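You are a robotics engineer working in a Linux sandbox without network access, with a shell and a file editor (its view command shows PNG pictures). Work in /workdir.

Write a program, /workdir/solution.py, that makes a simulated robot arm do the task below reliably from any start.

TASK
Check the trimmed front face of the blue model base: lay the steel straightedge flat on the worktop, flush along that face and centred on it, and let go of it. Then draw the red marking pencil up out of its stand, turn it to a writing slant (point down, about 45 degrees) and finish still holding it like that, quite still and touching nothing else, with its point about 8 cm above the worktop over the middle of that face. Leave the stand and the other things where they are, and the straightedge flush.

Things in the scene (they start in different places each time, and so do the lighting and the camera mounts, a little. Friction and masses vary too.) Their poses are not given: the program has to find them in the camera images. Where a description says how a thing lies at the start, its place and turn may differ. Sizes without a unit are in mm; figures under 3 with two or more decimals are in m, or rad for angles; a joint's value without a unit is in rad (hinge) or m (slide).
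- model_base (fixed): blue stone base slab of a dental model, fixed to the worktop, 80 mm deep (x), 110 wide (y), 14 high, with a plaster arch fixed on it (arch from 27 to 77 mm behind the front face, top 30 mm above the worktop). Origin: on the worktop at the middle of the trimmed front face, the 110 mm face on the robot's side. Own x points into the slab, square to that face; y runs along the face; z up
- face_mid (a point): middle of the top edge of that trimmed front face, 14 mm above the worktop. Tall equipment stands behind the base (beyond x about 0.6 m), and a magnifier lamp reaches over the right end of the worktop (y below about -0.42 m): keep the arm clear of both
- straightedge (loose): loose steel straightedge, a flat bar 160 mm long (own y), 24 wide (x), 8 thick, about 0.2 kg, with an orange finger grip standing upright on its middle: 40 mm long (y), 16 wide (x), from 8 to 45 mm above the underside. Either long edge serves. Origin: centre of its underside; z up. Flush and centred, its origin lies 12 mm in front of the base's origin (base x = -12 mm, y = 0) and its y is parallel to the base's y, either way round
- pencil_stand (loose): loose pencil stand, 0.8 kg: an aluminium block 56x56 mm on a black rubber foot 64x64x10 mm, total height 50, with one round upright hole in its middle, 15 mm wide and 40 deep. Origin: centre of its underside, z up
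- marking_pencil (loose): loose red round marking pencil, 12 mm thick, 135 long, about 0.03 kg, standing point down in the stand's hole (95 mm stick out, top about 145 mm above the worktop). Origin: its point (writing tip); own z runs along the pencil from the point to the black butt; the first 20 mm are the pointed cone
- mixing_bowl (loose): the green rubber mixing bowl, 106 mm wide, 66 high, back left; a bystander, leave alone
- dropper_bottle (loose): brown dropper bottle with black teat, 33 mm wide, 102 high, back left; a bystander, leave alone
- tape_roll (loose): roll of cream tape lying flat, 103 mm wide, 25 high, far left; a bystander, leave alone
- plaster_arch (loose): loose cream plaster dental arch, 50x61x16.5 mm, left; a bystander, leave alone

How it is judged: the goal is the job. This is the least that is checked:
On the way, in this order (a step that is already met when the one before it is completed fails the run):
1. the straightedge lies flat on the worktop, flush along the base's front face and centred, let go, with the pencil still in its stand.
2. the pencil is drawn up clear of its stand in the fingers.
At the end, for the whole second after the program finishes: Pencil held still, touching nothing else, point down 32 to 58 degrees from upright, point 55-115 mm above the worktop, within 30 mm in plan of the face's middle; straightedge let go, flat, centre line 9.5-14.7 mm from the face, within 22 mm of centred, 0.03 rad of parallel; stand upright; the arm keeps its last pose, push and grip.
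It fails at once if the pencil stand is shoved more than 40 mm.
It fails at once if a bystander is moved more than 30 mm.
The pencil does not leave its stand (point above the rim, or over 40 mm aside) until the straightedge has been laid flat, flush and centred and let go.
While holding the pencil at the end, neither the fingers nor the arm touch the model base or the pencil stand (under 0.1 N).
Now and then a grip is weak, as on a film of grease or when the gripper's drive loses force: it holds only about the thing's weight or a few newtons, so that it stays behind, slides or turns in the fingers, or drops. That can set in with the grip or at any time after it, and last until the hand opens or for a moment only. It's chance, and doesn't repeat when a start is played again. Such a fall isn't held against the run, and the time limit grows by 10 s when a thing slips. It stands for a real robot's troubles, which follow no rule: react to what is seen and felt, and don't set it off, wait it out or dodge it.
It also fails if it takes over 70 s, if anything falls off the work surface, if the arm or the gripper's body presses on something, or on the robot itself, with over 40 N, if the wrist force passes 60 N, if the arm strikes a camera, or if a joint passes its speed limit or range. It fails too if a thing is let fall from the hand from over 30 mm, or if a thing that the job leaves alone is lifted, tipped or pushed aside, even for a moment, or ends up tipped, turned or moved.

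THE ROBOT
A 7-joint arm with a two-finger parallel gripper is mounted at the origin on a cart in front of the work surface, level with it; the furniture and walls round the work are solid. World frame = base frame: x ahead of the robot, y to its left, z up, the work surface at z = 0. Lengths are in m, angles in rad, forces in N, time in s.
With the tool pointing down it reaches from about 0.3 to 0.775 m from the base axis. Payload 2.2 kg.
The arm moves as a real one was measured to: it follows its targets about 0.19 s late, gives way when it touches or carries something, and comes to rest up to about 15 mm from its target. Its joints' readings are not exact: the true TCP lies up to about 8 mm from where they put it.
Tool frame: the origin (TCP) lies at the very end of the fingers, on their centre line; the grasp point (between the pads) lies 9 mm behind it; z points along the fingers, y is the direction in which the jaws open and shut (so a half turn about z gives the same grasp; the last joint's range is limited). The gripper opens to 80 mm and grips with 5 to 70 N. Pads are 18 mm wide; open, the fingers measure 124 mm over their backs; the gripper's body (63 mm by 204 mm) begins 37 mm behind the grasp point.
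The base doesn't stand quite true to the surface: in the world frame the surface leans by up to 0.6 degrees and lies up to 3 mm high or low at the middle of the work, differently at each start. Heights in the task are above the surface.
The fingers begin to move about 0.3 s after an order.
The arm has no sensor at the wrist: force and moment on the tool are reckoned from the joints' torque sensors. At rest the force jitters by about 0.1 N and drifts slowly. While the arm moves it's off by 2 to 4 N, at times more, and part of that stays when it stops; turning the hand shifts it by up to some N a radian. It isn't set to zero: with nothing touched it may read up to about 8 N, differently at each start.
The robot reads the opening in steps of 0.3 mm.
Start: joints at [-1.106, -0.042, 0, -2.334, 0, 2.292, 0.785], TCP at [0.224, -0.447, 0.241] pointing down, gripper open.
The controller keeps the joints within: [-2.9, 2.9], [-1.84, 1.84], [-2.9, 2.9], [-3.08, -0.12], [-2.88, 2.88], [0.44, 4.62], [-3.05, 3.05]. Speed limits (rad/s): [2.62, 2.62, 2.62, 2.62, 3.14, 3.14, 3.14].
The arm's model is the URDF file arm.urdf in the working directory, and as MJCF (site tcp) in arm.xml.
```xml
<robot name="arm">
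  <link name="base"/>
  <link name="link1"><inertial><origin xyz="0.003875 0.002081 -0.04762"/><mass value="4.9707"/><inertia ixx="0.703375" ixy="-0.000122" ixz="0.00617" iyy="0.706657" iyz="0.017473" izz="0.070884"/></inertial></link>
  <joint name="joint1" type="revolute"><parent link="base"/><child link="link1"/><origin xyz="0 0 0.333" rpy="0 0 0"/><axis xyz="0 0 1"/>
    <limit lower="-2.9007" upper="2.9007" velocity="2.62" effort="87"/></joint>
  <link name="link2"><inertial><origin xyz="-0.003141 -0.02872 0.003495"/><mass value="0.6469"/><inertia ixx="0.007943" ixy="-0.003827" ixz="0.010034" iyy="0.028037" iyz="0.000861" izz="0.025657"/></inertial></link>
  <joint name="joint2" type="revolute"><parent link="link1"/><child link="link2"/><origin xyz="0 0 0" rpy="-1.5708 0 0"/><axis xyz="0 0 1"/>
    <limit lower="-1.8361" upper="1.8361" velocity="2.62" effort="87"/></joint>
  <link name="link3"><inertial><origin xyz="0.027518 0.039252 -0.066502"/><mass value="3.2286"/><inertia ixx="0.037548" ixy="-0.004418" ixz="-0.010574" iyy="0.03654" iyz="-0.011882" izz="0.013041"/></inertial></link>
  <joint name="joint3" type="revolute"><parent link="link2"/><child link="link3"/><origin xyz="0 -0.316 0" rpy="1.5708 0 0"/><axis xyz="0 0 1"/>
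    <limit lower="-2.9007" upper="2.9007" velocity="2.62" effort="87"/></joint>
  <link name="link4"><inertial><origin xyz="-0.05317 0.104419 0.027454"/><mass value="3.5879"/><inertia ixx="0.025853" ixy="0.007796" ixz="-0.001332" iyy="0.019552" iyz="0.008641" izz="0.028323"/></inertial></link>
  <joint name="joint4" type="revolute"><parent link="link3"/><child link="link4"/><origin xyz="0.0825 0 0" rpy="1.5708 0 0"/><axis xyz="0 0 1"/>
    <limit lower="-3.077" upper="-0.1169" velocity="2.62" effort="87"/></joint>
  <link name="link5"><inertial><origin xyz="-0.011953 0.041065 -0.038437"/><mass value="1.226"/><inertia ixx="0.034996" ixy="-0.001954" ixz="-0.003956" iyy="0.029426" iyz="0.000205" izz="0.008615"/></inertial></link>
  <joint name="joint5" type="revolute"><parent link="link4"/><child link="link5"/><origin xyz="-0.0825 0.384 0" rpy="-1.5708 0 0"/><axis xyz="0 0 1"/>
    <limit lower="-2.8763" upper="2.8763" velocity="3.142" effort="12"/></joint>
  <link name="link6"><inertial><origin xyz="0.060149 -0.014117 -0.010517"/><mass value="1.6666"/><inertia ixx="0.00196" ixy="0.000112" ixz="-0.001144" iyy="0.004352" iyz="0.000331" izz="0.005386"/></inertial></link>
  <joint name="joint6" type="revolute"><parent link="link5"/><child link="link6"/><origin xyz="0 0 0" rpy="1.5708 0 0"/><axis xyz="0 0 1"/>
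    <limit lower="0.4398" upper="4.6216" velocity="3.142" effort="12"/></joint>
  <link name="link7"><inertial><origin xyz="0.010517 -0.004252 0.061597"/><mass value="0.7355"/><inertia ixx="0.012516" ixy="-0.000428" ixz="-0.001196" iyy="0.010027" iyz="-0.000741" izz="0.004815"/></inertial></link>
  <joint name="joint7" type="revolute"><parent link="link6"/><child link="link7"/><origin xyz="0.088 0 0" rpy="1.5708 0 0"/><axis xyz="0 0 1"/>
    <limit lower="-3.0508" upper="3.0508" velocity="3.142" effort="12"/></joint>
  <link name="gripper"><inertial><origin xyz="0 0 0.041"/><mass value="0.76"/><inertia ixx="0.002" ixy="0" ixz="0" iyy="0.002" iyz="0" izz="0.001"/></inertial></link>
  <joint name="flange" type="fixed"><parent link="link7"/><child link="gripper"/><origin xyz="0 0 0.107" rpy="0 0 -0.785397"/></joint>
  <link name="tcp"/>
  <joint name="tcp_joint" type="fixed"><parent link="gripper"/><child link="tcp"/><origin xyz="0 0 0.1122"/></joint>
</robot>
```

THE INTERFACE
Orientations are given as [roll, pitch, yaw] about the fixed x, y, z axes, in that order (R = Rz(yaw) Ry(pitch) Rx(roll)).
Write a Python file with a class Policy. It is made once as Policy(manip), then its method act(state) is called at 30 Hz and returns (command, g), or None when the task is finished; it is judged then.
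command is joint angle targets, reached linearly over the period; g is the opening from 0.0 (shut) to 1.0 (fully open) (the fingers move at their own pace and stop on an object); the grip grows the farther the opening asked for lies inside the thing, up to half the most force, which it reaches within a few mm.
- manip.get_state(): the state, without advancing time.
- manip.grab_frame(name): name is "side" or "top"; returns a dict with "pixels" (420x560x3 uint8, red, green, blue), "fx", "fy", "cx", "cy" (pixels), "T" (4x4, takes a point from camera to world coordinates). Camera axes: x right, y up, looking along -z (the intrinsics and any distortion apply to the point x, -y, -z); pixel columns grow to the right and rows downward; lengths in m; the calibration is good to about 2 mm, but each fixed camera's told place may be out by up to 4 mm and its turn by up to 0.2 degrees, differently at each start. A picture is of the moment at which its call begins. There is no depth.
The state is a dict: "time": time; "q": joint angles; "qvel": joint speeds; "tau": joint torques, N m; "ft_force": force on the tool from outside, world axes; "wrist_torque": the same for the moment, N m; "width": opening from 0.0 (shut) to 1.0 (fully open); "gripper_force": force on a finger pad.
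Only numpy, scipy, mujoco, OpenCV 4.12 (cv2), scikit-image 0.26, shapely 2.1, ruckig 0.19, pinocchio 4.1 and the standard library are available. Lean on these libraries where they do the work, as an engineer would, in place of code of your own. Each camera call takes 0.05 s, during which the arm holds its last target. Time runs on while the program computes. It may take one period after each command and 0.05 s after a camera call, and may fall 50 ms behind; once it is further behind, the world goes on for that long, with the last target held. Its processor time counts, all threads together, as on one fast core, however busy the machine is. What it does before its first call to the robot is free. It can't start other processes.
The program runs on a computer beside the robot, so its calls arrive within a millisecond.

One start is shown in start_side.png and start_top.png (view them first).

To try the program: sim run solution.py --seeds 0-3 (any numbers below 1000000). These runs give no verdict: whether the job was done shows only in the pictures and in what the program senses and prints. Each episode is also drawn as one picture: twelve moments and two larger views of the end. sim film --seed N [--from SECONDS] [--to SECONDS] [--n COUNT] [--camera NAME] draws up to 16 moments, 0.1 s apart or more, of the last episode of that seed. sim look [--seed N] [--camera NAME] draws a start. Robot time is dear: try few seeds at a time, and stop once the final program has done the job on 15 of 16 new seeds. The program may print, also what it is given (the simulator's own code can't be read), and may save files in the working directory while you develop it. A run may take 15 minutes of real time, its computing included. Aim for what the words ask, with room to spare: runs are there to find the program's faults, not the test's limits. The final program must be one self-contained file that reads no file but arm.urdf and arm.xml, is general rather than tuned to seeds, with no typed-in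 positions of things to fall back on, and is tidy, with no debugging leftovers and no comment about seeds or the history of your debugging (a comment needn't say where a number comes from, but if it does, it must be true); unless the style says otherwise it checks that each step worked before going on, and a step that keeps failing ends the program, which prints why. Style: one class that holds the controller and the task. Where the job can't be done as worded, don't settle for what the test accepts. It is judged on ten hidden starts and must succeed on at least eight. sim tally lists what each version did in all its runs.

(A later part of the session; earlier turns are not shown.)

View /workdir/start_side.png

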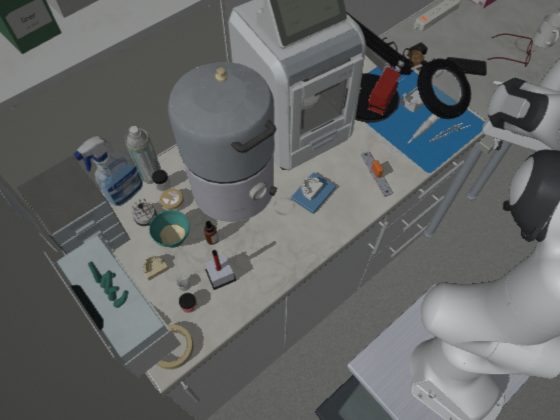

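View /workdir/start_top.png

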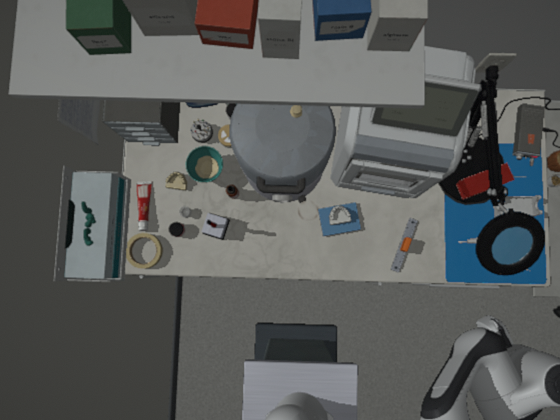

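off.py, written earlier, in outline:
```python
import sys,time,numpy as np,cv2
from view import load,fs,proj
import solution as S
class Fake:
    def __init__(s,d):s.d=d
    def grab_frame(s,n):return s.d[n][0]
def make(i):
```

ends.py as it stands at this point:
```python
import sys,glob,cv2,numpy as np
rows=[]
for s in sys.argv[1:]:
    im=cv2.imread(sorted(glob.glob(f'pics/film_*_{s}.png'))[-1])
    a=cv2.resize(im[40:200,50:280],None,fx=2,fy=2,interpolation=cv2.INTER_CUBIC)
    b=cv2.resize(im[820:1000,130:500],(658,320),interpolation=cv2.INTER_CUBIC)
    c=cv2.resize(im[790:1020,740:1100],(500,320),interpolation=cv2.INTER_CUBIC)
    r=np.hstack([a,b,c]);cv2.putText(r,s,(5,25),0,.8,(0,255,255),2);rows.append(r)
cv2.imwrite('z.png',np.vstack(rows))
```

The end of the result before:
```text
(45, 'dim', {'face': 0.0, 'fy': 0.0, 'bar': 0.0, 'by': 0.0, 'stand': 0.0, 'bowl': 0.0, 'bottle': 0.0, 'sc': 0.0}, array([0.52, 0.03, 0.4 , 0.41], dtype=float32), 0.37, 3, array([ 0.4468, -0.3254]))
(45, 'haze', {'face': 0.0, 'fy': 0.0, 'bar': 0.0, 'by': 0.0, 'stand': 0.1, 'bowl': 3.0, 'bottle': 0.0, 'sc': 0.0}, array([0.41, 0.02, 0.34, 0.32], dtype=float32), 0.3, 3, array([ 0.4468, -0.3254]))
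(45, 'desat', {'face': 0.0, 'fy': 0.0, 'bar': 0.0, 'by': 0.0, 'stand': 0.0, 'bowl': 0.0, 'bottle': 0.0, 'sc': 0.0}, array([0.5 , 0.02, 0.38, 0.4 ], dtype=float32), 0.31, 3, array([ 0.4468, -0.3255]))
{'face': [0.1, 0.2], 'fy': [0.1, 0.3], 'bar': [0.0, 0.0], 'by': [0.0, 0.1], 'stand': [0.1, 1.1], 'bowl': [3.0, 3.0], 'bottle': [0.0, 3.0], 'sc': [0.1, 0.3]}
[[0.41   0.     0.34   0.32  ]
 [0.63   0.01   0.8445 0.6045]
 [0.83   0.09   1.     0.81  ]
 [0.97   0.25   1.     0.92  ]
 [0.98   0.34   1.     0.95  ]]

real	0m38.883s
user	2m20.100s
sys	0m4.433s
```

```bash
cd /workdir && sed -i '/self.dbg=/d' solution.py && python - <<'E'
from off import *
ims=[]
for i in range(45,len(fs)):
    p=make(i);p.survey();f=p.top;k=1.3;im=cv2.resize(f['pixels'][140:285,160:440],None,fx=k,fy=k,interpolation=cv2.INTER_CUBIC)
    def dr(P,c):cv2.polylines(im,[((proj(f,P)-[160,140]+.12)*k*16).astype('i4')],True,c,1,cv2.LINE_AA,4)
    dr(S.placed([[0,-.055,.014],[0,.055,.014],[.08,.055,.014],[.08,-.055,.014]],*p.face[:2],p.face_yaw),(255,0,0))
    dr(S.placed([[-.012,-.08,.008],[-.012,.08,.008],[.012,.08,.008],[.012,-.08,.008]],*p.bar[0][:2],p.bar[1]),(255,0,255))
    for o in p.bystanders:dr(S.ring(o[2],o[3])+[*o[:2],0],(255,255,0))
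    c=np.array(p.stand_footprint.exterior.coords);dr(np.c_[c,c[:,0]*0+.006],(0,255,0));ims.append(im)
while len(ims)%5:ims.append(ims[0]*0)
R=[np.hstack(ims[i:i+5]) for i in range(0,len(ims),5)]
cv2.imwrite('z.png',np.vstack(R[:7])[...,::-1]);cv2.imwrite('z2.png',np.vstack(R[7:])[...,::-1])
E
python kin.py 0 106 > k.txt; cut -c1-260 k.txt | awk '{f=0;for(i=1;i<=NF;i++) if(($i=="obs" && $(i+1)<0.012)||($i=="real" && $(i+1)<0.01)||($i=="lim" && $(i+1)<0.1)||($i=="off" && $(i+1)*$(i+1)>4)||($i=="hold" && $(i+1)!="0.031]")||$i=="bad"||$i=="clear") f=1; if(f)print}'
```

View /workdir/z.png

View /workdir/z2.png

```text
12 0.8s [ 0.43 -0.09] -0.21 [0.62 0.23] -0.65 [ 0.52 -0.33] real 0.023 obs 0.005 lim 0.35 jump 0.27 [w0.040 lean 0.00 h 0.16 turn 0.4 off 0 hold 0.031] pen [-0.35 -0.8 ] end [ 0.7  0.  -0.2] hid [0.125, 0.0] r1 0.027
18 0.5s [ 0.54 -0.17] -0.1 [0.54 0.22] -0.22 [ 0.47 -0.29] real 0.024 obs 0.013 lim 0.37 jump 0.17 [w0.040 lean 0.00 h 0.11 turn 0.1 off 6 hold 0.031] pen [-0.35 -0.  ] end [ 0.8 -0.3 -0.6] hid [0.0, 0.0] r1 0.024
22 1.1s [ 0.43 -0.09] 0.1 [ 0.52 -0.26] 1.35 [0.53 0.2 ] real 0.059 obs 0.019 lim 0.14 jump 0.35 [w0.016 lean 0.00 h 0.09 turn -1.2 off 0 hold 0.041] pen [-0.35 -1.2 ] end [ 0.7  0.  -0. ] hid [0.125, 0.0] r1 0.059
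27 0.6s [ 0.5 -0.2] -0.12 [0.51 0.21] 1.13 [ 0.55 -0.35] real 0.008 obs 0.007 lim 0.35 jump 0.46 [w0.040 lean 0.00 h 0.16 turn -1.2 off 0 hold 0.031] pen [-0.55 -0.8 ] end [ 0.8 -0.3 -0.8] hid [0.125, 0.0] r1 0.028
28 0.5s [ 0.53 -0.01] -0.31 [0.52 0.15] -1.16 [ 0.51 -0.33] real 0.020 obs 0.006 lim 0.30 jump 0.27 [w0.040 lean 0.00 h 0.08 turn 0.9 off 0 hold 0.031] pen [-0.35 -0.8 ] end [ 0.8 -0.3 -0.8] hid [0.375, 0.0] r1 0.021
32 0.7s [0.47 0.03] -0.12 [ 0.51 -0.17] -1.3 [0.45 0.15] real 0.032 obs 0.019 lim 0.28 jump 0.31 [w0.040 lean 0.00 h 0.08 turn 1.2 off -27 hold 0.031] pen [-0.35 -0.6 ] end [ 0.7  0.  -0.6] hid [0.375, 0.0] r1 0.032
44 0.7s [ 0.48 -0.19] 0.19 [0.56 0.2 ] -1.09 [ 0.46 -0.3 ] real 0.022 obs 0.013 lim 0.08 jump 0.23 [w0.040 lean 0.00 h 0.22 turn 1.3 off 35 hold 0.041] pen [-0.35 -0.  ] end [ 0.8 -0.3 -0.6] hid [0.0, 0.0] r1 0.040
48 0.5s [0.47 0.07] 0.26 [ 0.49 -0.21] -0.66 [0.44 0.19] real 0.068 obs 0.019 lim 0.26 jump 0.33 [w0.040 lean 0.00 h 0.11 turn 0.9 off -13 hold 0.031] pen [-0.35 -0.4 ] end [ 0.7  0.  -0.4] hid [0.5, 0.0] r1 0.079
49 0.7s [ 0.46 -0.14] 0.24 [ 0.57 -0.31] 0.45 [0.47 0.13] real -0.002 obs 0.019 lim 0.30 jump 0.30 [w0.040 lean -0.35 h 0.08 turn -0.2 off 0 hold 0.031] pen [-0.35 -0.6 ] end [ 0.7  0.  -0.6] hid [0.0, 0.0] r1 -0.002
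50 0.4s [0.45 0.05] 0.04 [ 0.53 -0.27] -1.51 [0.46 0.25] real 0.035 obs 0.019 lim 0.20 jump 0.10 [w0.016 lean 0.00 h 0.09 turn 1.5 off 0 hold 0.041] pen [-0.35  1.6 ] end [ 0.8 -0.3  0.7] hid [0.125, 0.0] r1 0.040
51 0.7s [ 0.43 -0.1 ] 0.25 [ 0.52 -0.24] -1.41 [0.46 0.16] real 0.032 obs 0.019 lim 0.08 jump 0.24 [w0.016 lean 0.00 h 0.09 turn -1.5 off 0 hold 0.041] pen [-0.35 -1.2 ] end [-0.7  0.  -2.4] hid [0.125, 0.0] r1 0.055
58 0.5s [0.45 0.05] -0.28 [0.6 0.3] -0.81 [ 0.56 -0.26] real 0.049 obs 0.015 lim 0.29 jump 0.13 [w0.040 lean 0.00 h 0.12 turn 0.5 off 0 hold 0.041] pen [-0.35 -0.  ] end [ 0.8 -0.3 -0. ] hid [0.25, 0.0] r1 0.049
60 0.5s [ 0.41 -0.17] 0.01 [ 0.55 -0.32] -0.42 [0.44 0.19] real 0.001 obs 0.019 lim 0.26 jump 0.33 [w0.040 lean 0.00 h 0.08 turn 0.4 off 0 hold 0.031] pen [-0.35 -0.4 ] end [ 0.4  0.4 -0.4] hid [0.0, 0.0] r1 0.001
61 0.4s [ 0.45 -0.15] 0.04 [0.61 0.23] -0.44 [ 0.54 -0.36] real -0.001 obs 0.017 lim 0.34 jump 0.49 [w0.040 lean 0.00 h 0.12 turn 0.5 off 0 hold 0.041] pen [-0.55 -0.8 ] end [ 0.8 -0.3 -0.2] hid [0.0, 0.0] r1 0.023
65 0.4s [ 0.54 -0.03] -0.23 [0.52 0.19] 0.52 [ 0.46 -0.3 ] real 0.018 obs 0.018 lim 0.37 jump 0.12 [w0.040 lean 0.00 h 0.09 turn -0.7 off 0 hold 0.041] pen [-0.35 -0.  ] end [ 0.8 -0.3 -0. ] hid [0.125, 0.0] r1 0.018
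66 1.3s [ 0.45 -0.03] 0.22 [ 0.52 -0.33] -1.37 [0.47 0.27] real -0.017 obs 0.019 lim 0.14 jump 0.34 [w0.016 lean 0.00 h 0.08 turn -1.5 off 0 hold 0.031] pen [-0.35 -1.  ] end [ 0.7  0.  -0.4] hid [0.25, 0.0] r1 -0.017
77 0.7s [0.49 0.05] 0.04 [ 0.54 -0.32] 0.76 [0.43 0.33] real 0.008 obs 0.019 lim 0.20 jump 0.26 [w0.016 lean 0.00 h 0.08 turn -0.7 off 0 hold 0.031] pen [-0.35  1.6 ] end [ 0.8 -0.3  0.4] hid [0.125, 0.0] r1 0.008
78 0.3s [ 0.44 -0.01] 0.17 [ 0.53 -0.19] 1.26 [0.43 0.18] real 0.039 obs 0.019 lim 0.19 jump 0.21 [w0.016 lean 0.00 h 0.09 turn -1.1 off 0 hold 0.041] pen [-0.35  1.6 ] end [ 0.8 -0.3  0.7] hid [0.0, 0.0] r1 0.068
80 0.5s [ 0.52 -0.09] -0.01 [0.57 0.21] -0.93 [ 0.48 -0.27] real 0.036 obs 0.010 lim 0.36 jump 0.16 [w0.040 lean 0.00 h 0.08 turn 0.9 off 0 hold 0.031] pen [-0.35 -0.  ] end [ 0.8 -0.3 -0. ] hid [0.0, 0.0] r1 0.036
85 0.4s [0.47 0.06] 0.08 [ 0.52 -0.28] 0.91 [0.5  0.24] real 0.033 obs 0.019 lim 0.23 jump 0.19 [w0.016 lean 0.00 h 0.09 turn -0.8 off 0 hold 0.041] pen [-0.35  1.6 ] end [ 0.8 -0.3  0.4] hid [0.125, 0.0] r1 0.033
92 0.3s [0.45 0.04] -0.27 [0.57 0.18] -0.6 [ 0.45 -0.26] real 0.019 obs 0.010 lim 0.29 jump 0.17 [w0.040 lean 0.00 h 0.08 turn 0.3 off 0 hold 0.036] pen [-0.35  0.2 ] end [ 0.8 -0.3  0.2] hid [0.125, 0.0] r1 0.019
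93 0.4s [ 0.54 -0.08] 0.14 [0.52 0.19] 1.36 [ 0.5  -0.34] real 0.015 obs 0.011 lim 0.28 jump 0.27 [w0.040 lean 0.00 h 0.08 turn -1.2 off 0 hold 0.031] pen [-0.35 -0.8 ] end [ 0.8 -0.3 -0.8] hid [0.25, 0.0] r1 0.015
97 0.4s [ 0.42 -0.04] 0.18 [0.56 0.28] -1.21 [ 0.48 -0.28] real 0.034 obs 0.014 lim 0.30 jump 0.19 [w0.040 lean 0.00 h 0.12 turn 1.4 off 0 hold 0.041] pen [-0.35 -0.  ] end [ 0.8 -0.3  0.3] hid [0.0, 0.0] r1 0.043
105 0.0s [ 0.53 -0.17] -0.14 [0.47 0.14] 0.63 [ 0.45 -0.21] real 1.000 obs 1.000 lim 1.00 jump 0.00 there is no clear way for the arm
bad 1 cpu 0.4003590767452828 1.264565305000005
```

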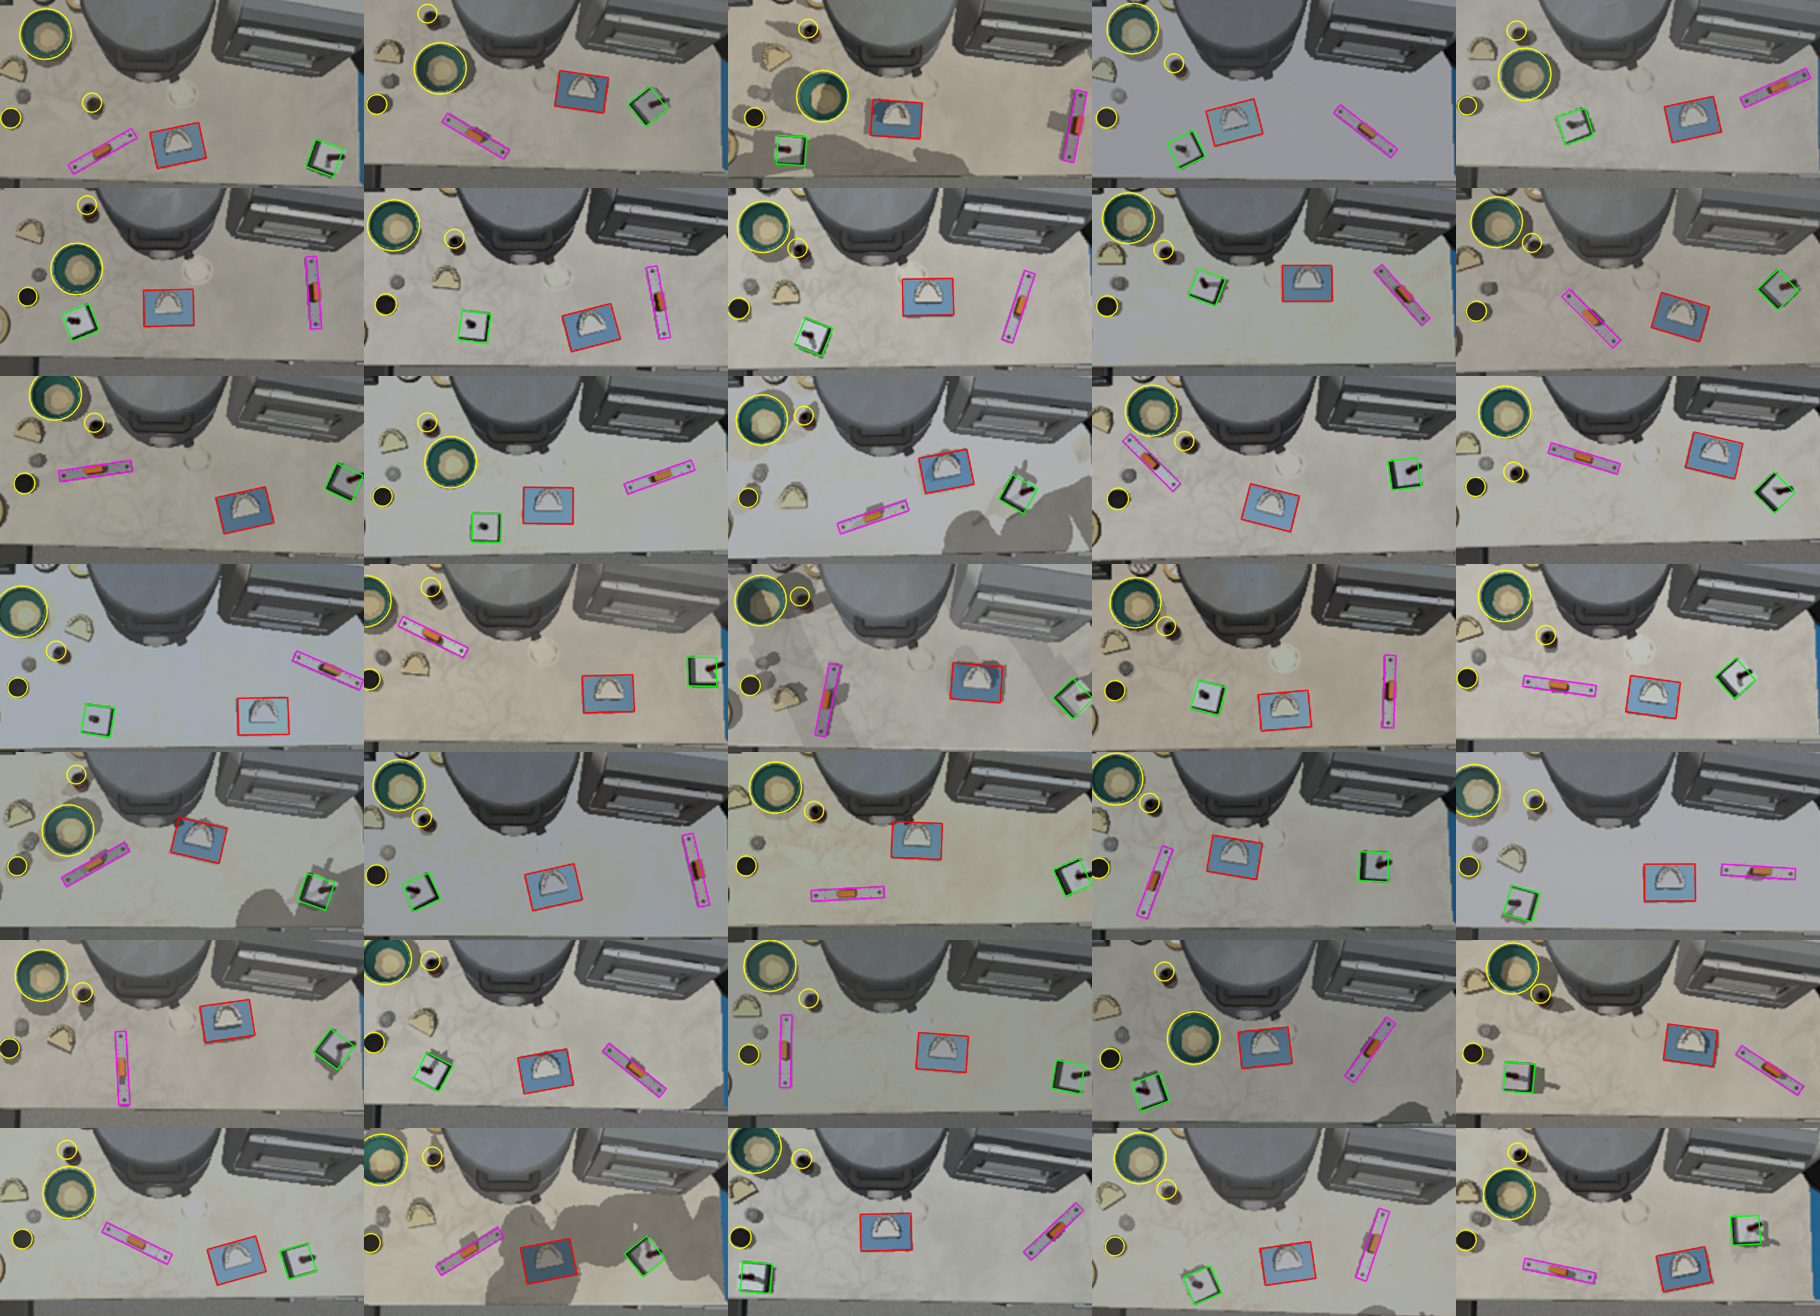

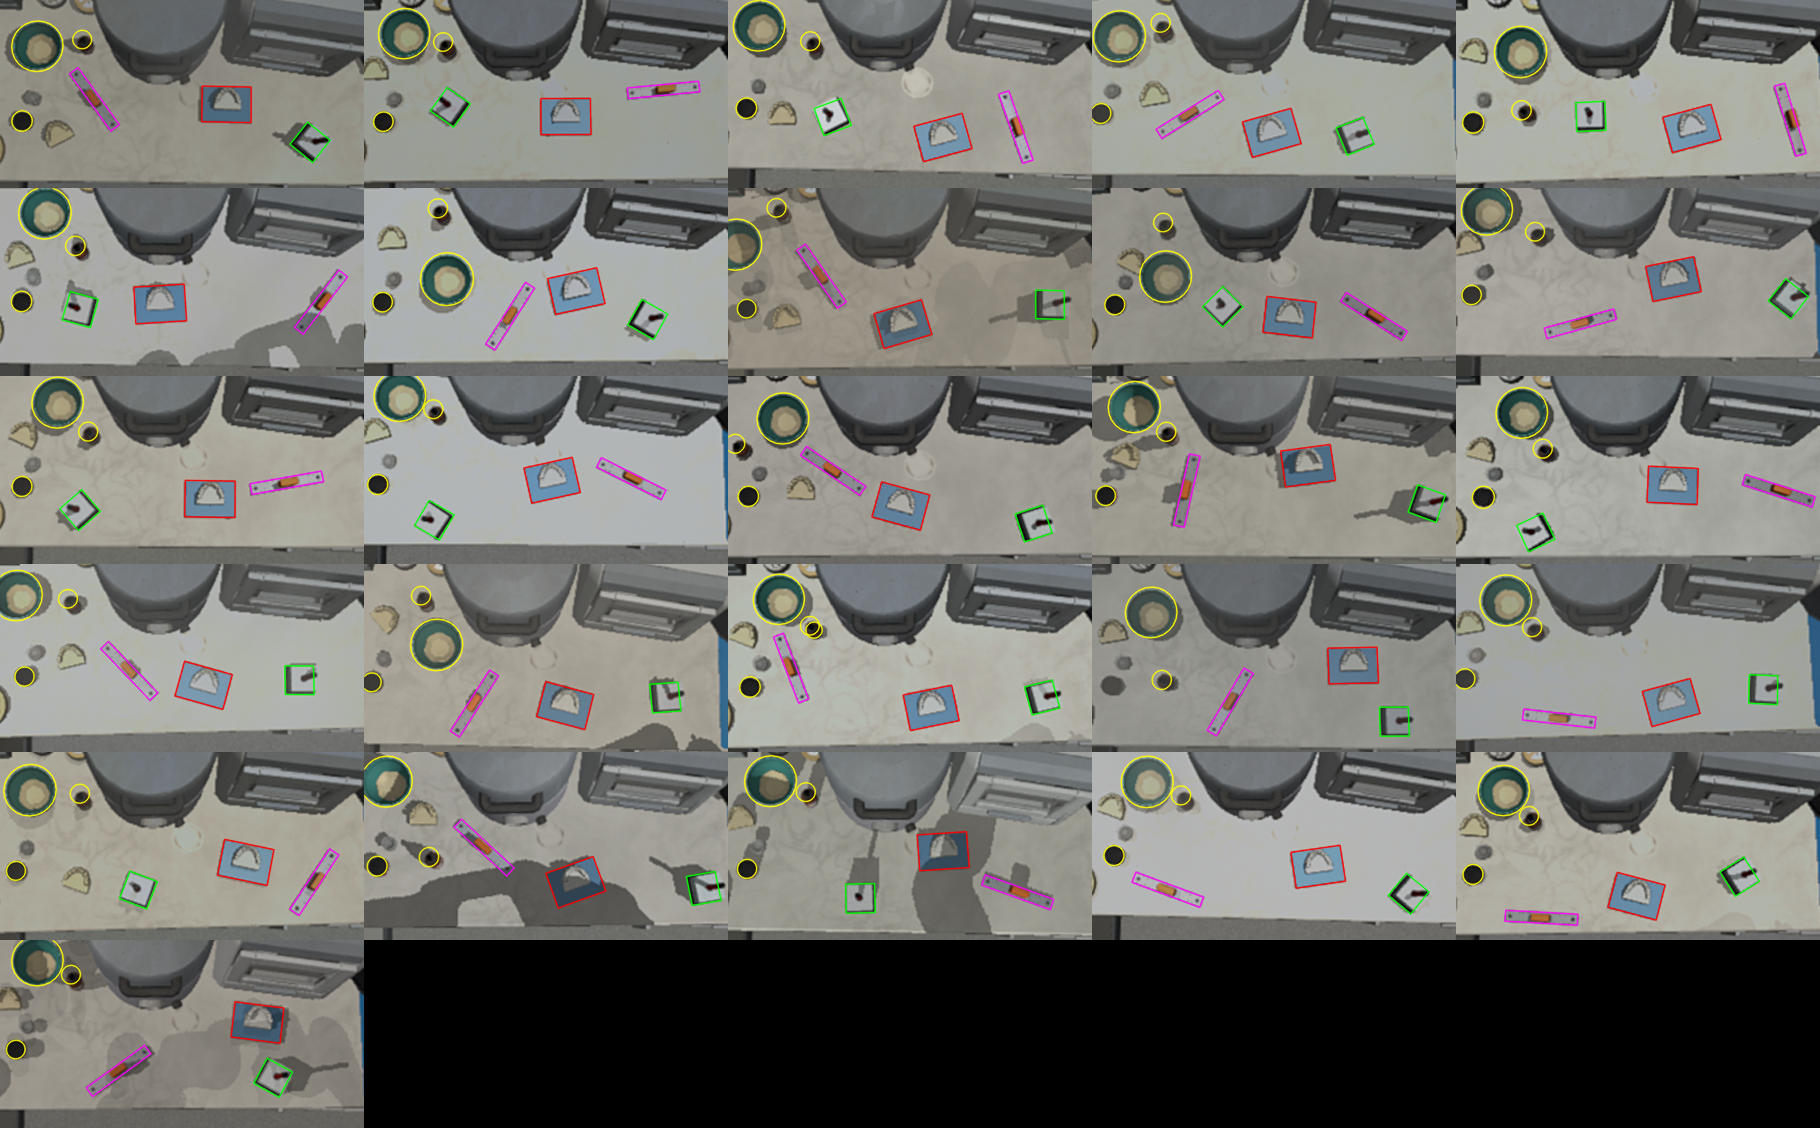

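```bash
cd /workdir && cat solution.py hook.py > dev.py && sim run dev.py --seeds 306,403,420; sim tally | tail -1; python ends.py 306 403 420
```

View /workdir/z.png

```text
seed 306: ran (34.27 s, 0.3 s of it while the program computed)
  peaks (forces smoothed over 0.04 s; joint_speed as a share of its limit): {'wrist_N': 11.28, 'joint_speed': 0.39}
  printed:
      t 0.0 shift [2.  2.6 0. ] at [ 0.23 -0.44  0.25  0.    0.   -1.11]
    Straightedge: gap -74.0 mm, off centre 165.5 mm, skew 0.311 rad
      t 16.1 shift [ 2.   2.6 -4.2] at [ 0.41 -0.02  0.02  0.    0.    0.26]
      t 17.9 shift [-2.6  1.4 -4.2] at [ 0.42 -0.01  0.02  0.    0.    0.26]
      t 21.5 shift [-3.1  3.3 -4.2] at [ 0.27 -0.27  0.25  0.    0.   -0.  ]
    Straightedge: gap -0.2 mm, off centre 2.3 mm, skew 0.002 rad
      pinch dF [0.14 0.59 0.78] gave [-0.5 -1.3] w 11.7 cmd 11.6 f 10.2
      held -2 110 0.33
      held -2 110 0.33
    Pencil: slant 45 deg, point off its aim by [3. 5. 1.] mm
     | free 45/45 pk0.4/6 | HIT 30/46 pk6.8/8 | HIT 14/29 pk5.3/6 | HIT 8/24 pk2.4/5 | HIT 16/27 pk4.8/5 | free 49/48 pk1.0/6 | free 47/46 pk1.6/6
    log 416719
seed 403: ran (54.67 s, 0.63 s of it while the program computed)
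  peaks (forces smoothed over 0.04 s; joint_speed as a share of its limit): {'wrist_N': 9.45, 'joint_speed': 0.47}
  printed:
      t 0.0 shift [-1.2 -1.4  0. ] at [ 0.22 -0.45  0.25  0.    0.   -1.11]
    Straightedge: gap 39.5 mm, off centre -277.8 mm, skew -0.922 rad
      t 15.9 shift [-1.2 -1.4 -2.3] at [0.45 0.05 0.02 0.   0.   0.26]
      t 17.8 shift [-5.5 -2.6 -2.3] at [0.46 0.05 0.02 0.   0.   0.26]
      t 21.6 shift [-5.6 -2.  -2.3] at [ 0.27 -0.27  0.25  0.    0.    0.  ]
    Straightedge: gap 0.7 mm, off centre -13.2 mm, skew -0.003 rad
      t 38.1 shift [-5.6 -2.1 -2.3] at [ 0.27 -0.27  0.25  0.    0.    0.  ]
    Straightedge: gap 0.2 mm, off centre -4.4 mm, skew -0.007 rad
    A neighbour leaves no room to centre the straightedge exactly.
      pinch dF [-0.38 -0.13  1.45] gave [0. 0.] w 11.4 cmd 11.2 f 12.5
      held 0 115 0.33
      held 0 115 0.31
    Pencil: slant 44 deg, point off its aim by [ 5.  7. -3.] mm
     | free 45/45 pk1.1/6 | HIT 29/46 pk7.2/8 | HIT 16/29 pk5.6/6 | HIT 12/25 pk3.5/5 | HIT 15/27 pk4.3/5 | free 45/45 pk1.3/6 | HIT 28/46 pk5.0/8 | HIT 5/19 pk5.8/6 | free 50/48 pk0.5/6 | free 47/46 pk1.5/6
    log 416181
seed 420: ran (38.23 s, 0.42 s of it while the program computed)
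  peaks (forces smoothed over 0.04 s; joint_speed as a share of its limit): {'wrist_N': 7.57, 'joint_speed': 0.46}
  printed:
      t 0.0 shift [-3.6  1.4  0. ] at [ 0.22 -0.44  0.25  0.    0.   -1.11]
    Straightedge: gap 72.1 mm, off centre 147.2 mm, skew 0.095 rad
      t 16.1 shift [-3.6  1.4 -3.5] at [ 0.5  -0.01  0.02  0.    0.   -0.07]
      t 17.8 shift [-5.7  1.5 -3.5] at [ 0.52 -0.01  0.02  0.    0.   -0.07]
      t 21.6 shift [-5.6  2.8 -3.5] at [ 0.27 -0.27  0.25  0.    0.    0.  ]
    Straightedge: gap -0.1 mm, off centre 1.3 mm, skew -0.000 rad
      pinch dF [-0.35  0.21  0.16] gave [-0.1 -0.1] w 11.7 cmd 11.4 f 10.7
      held -2 110 0.31
      held -0 107 0.29
      held 0 107 0.29
    Pencil: slant 45 deg, point off its aim by [ 6. -2.  4.] mm
     | free 45/45 pk1.0/6 | HIT 25/46 pk6.7/8 | HIT 15/29 pk5.8/6 | HIT 14/27 pk3.4/5 | HIT 13/27 pk4.8/5 | free 49/48 pk1.5/6 | free 47/46 pk2.1/6
    log 424104
seed 306 drawn, picture: /workdir/pics/film_154_306.png
seed 403 drawn, picture: /workdir/pics/film_154_403.png
seed 420 drawn, picture: /workdir/pics/film_154_420.png
3 run
The program as it stands hasn't run.
```

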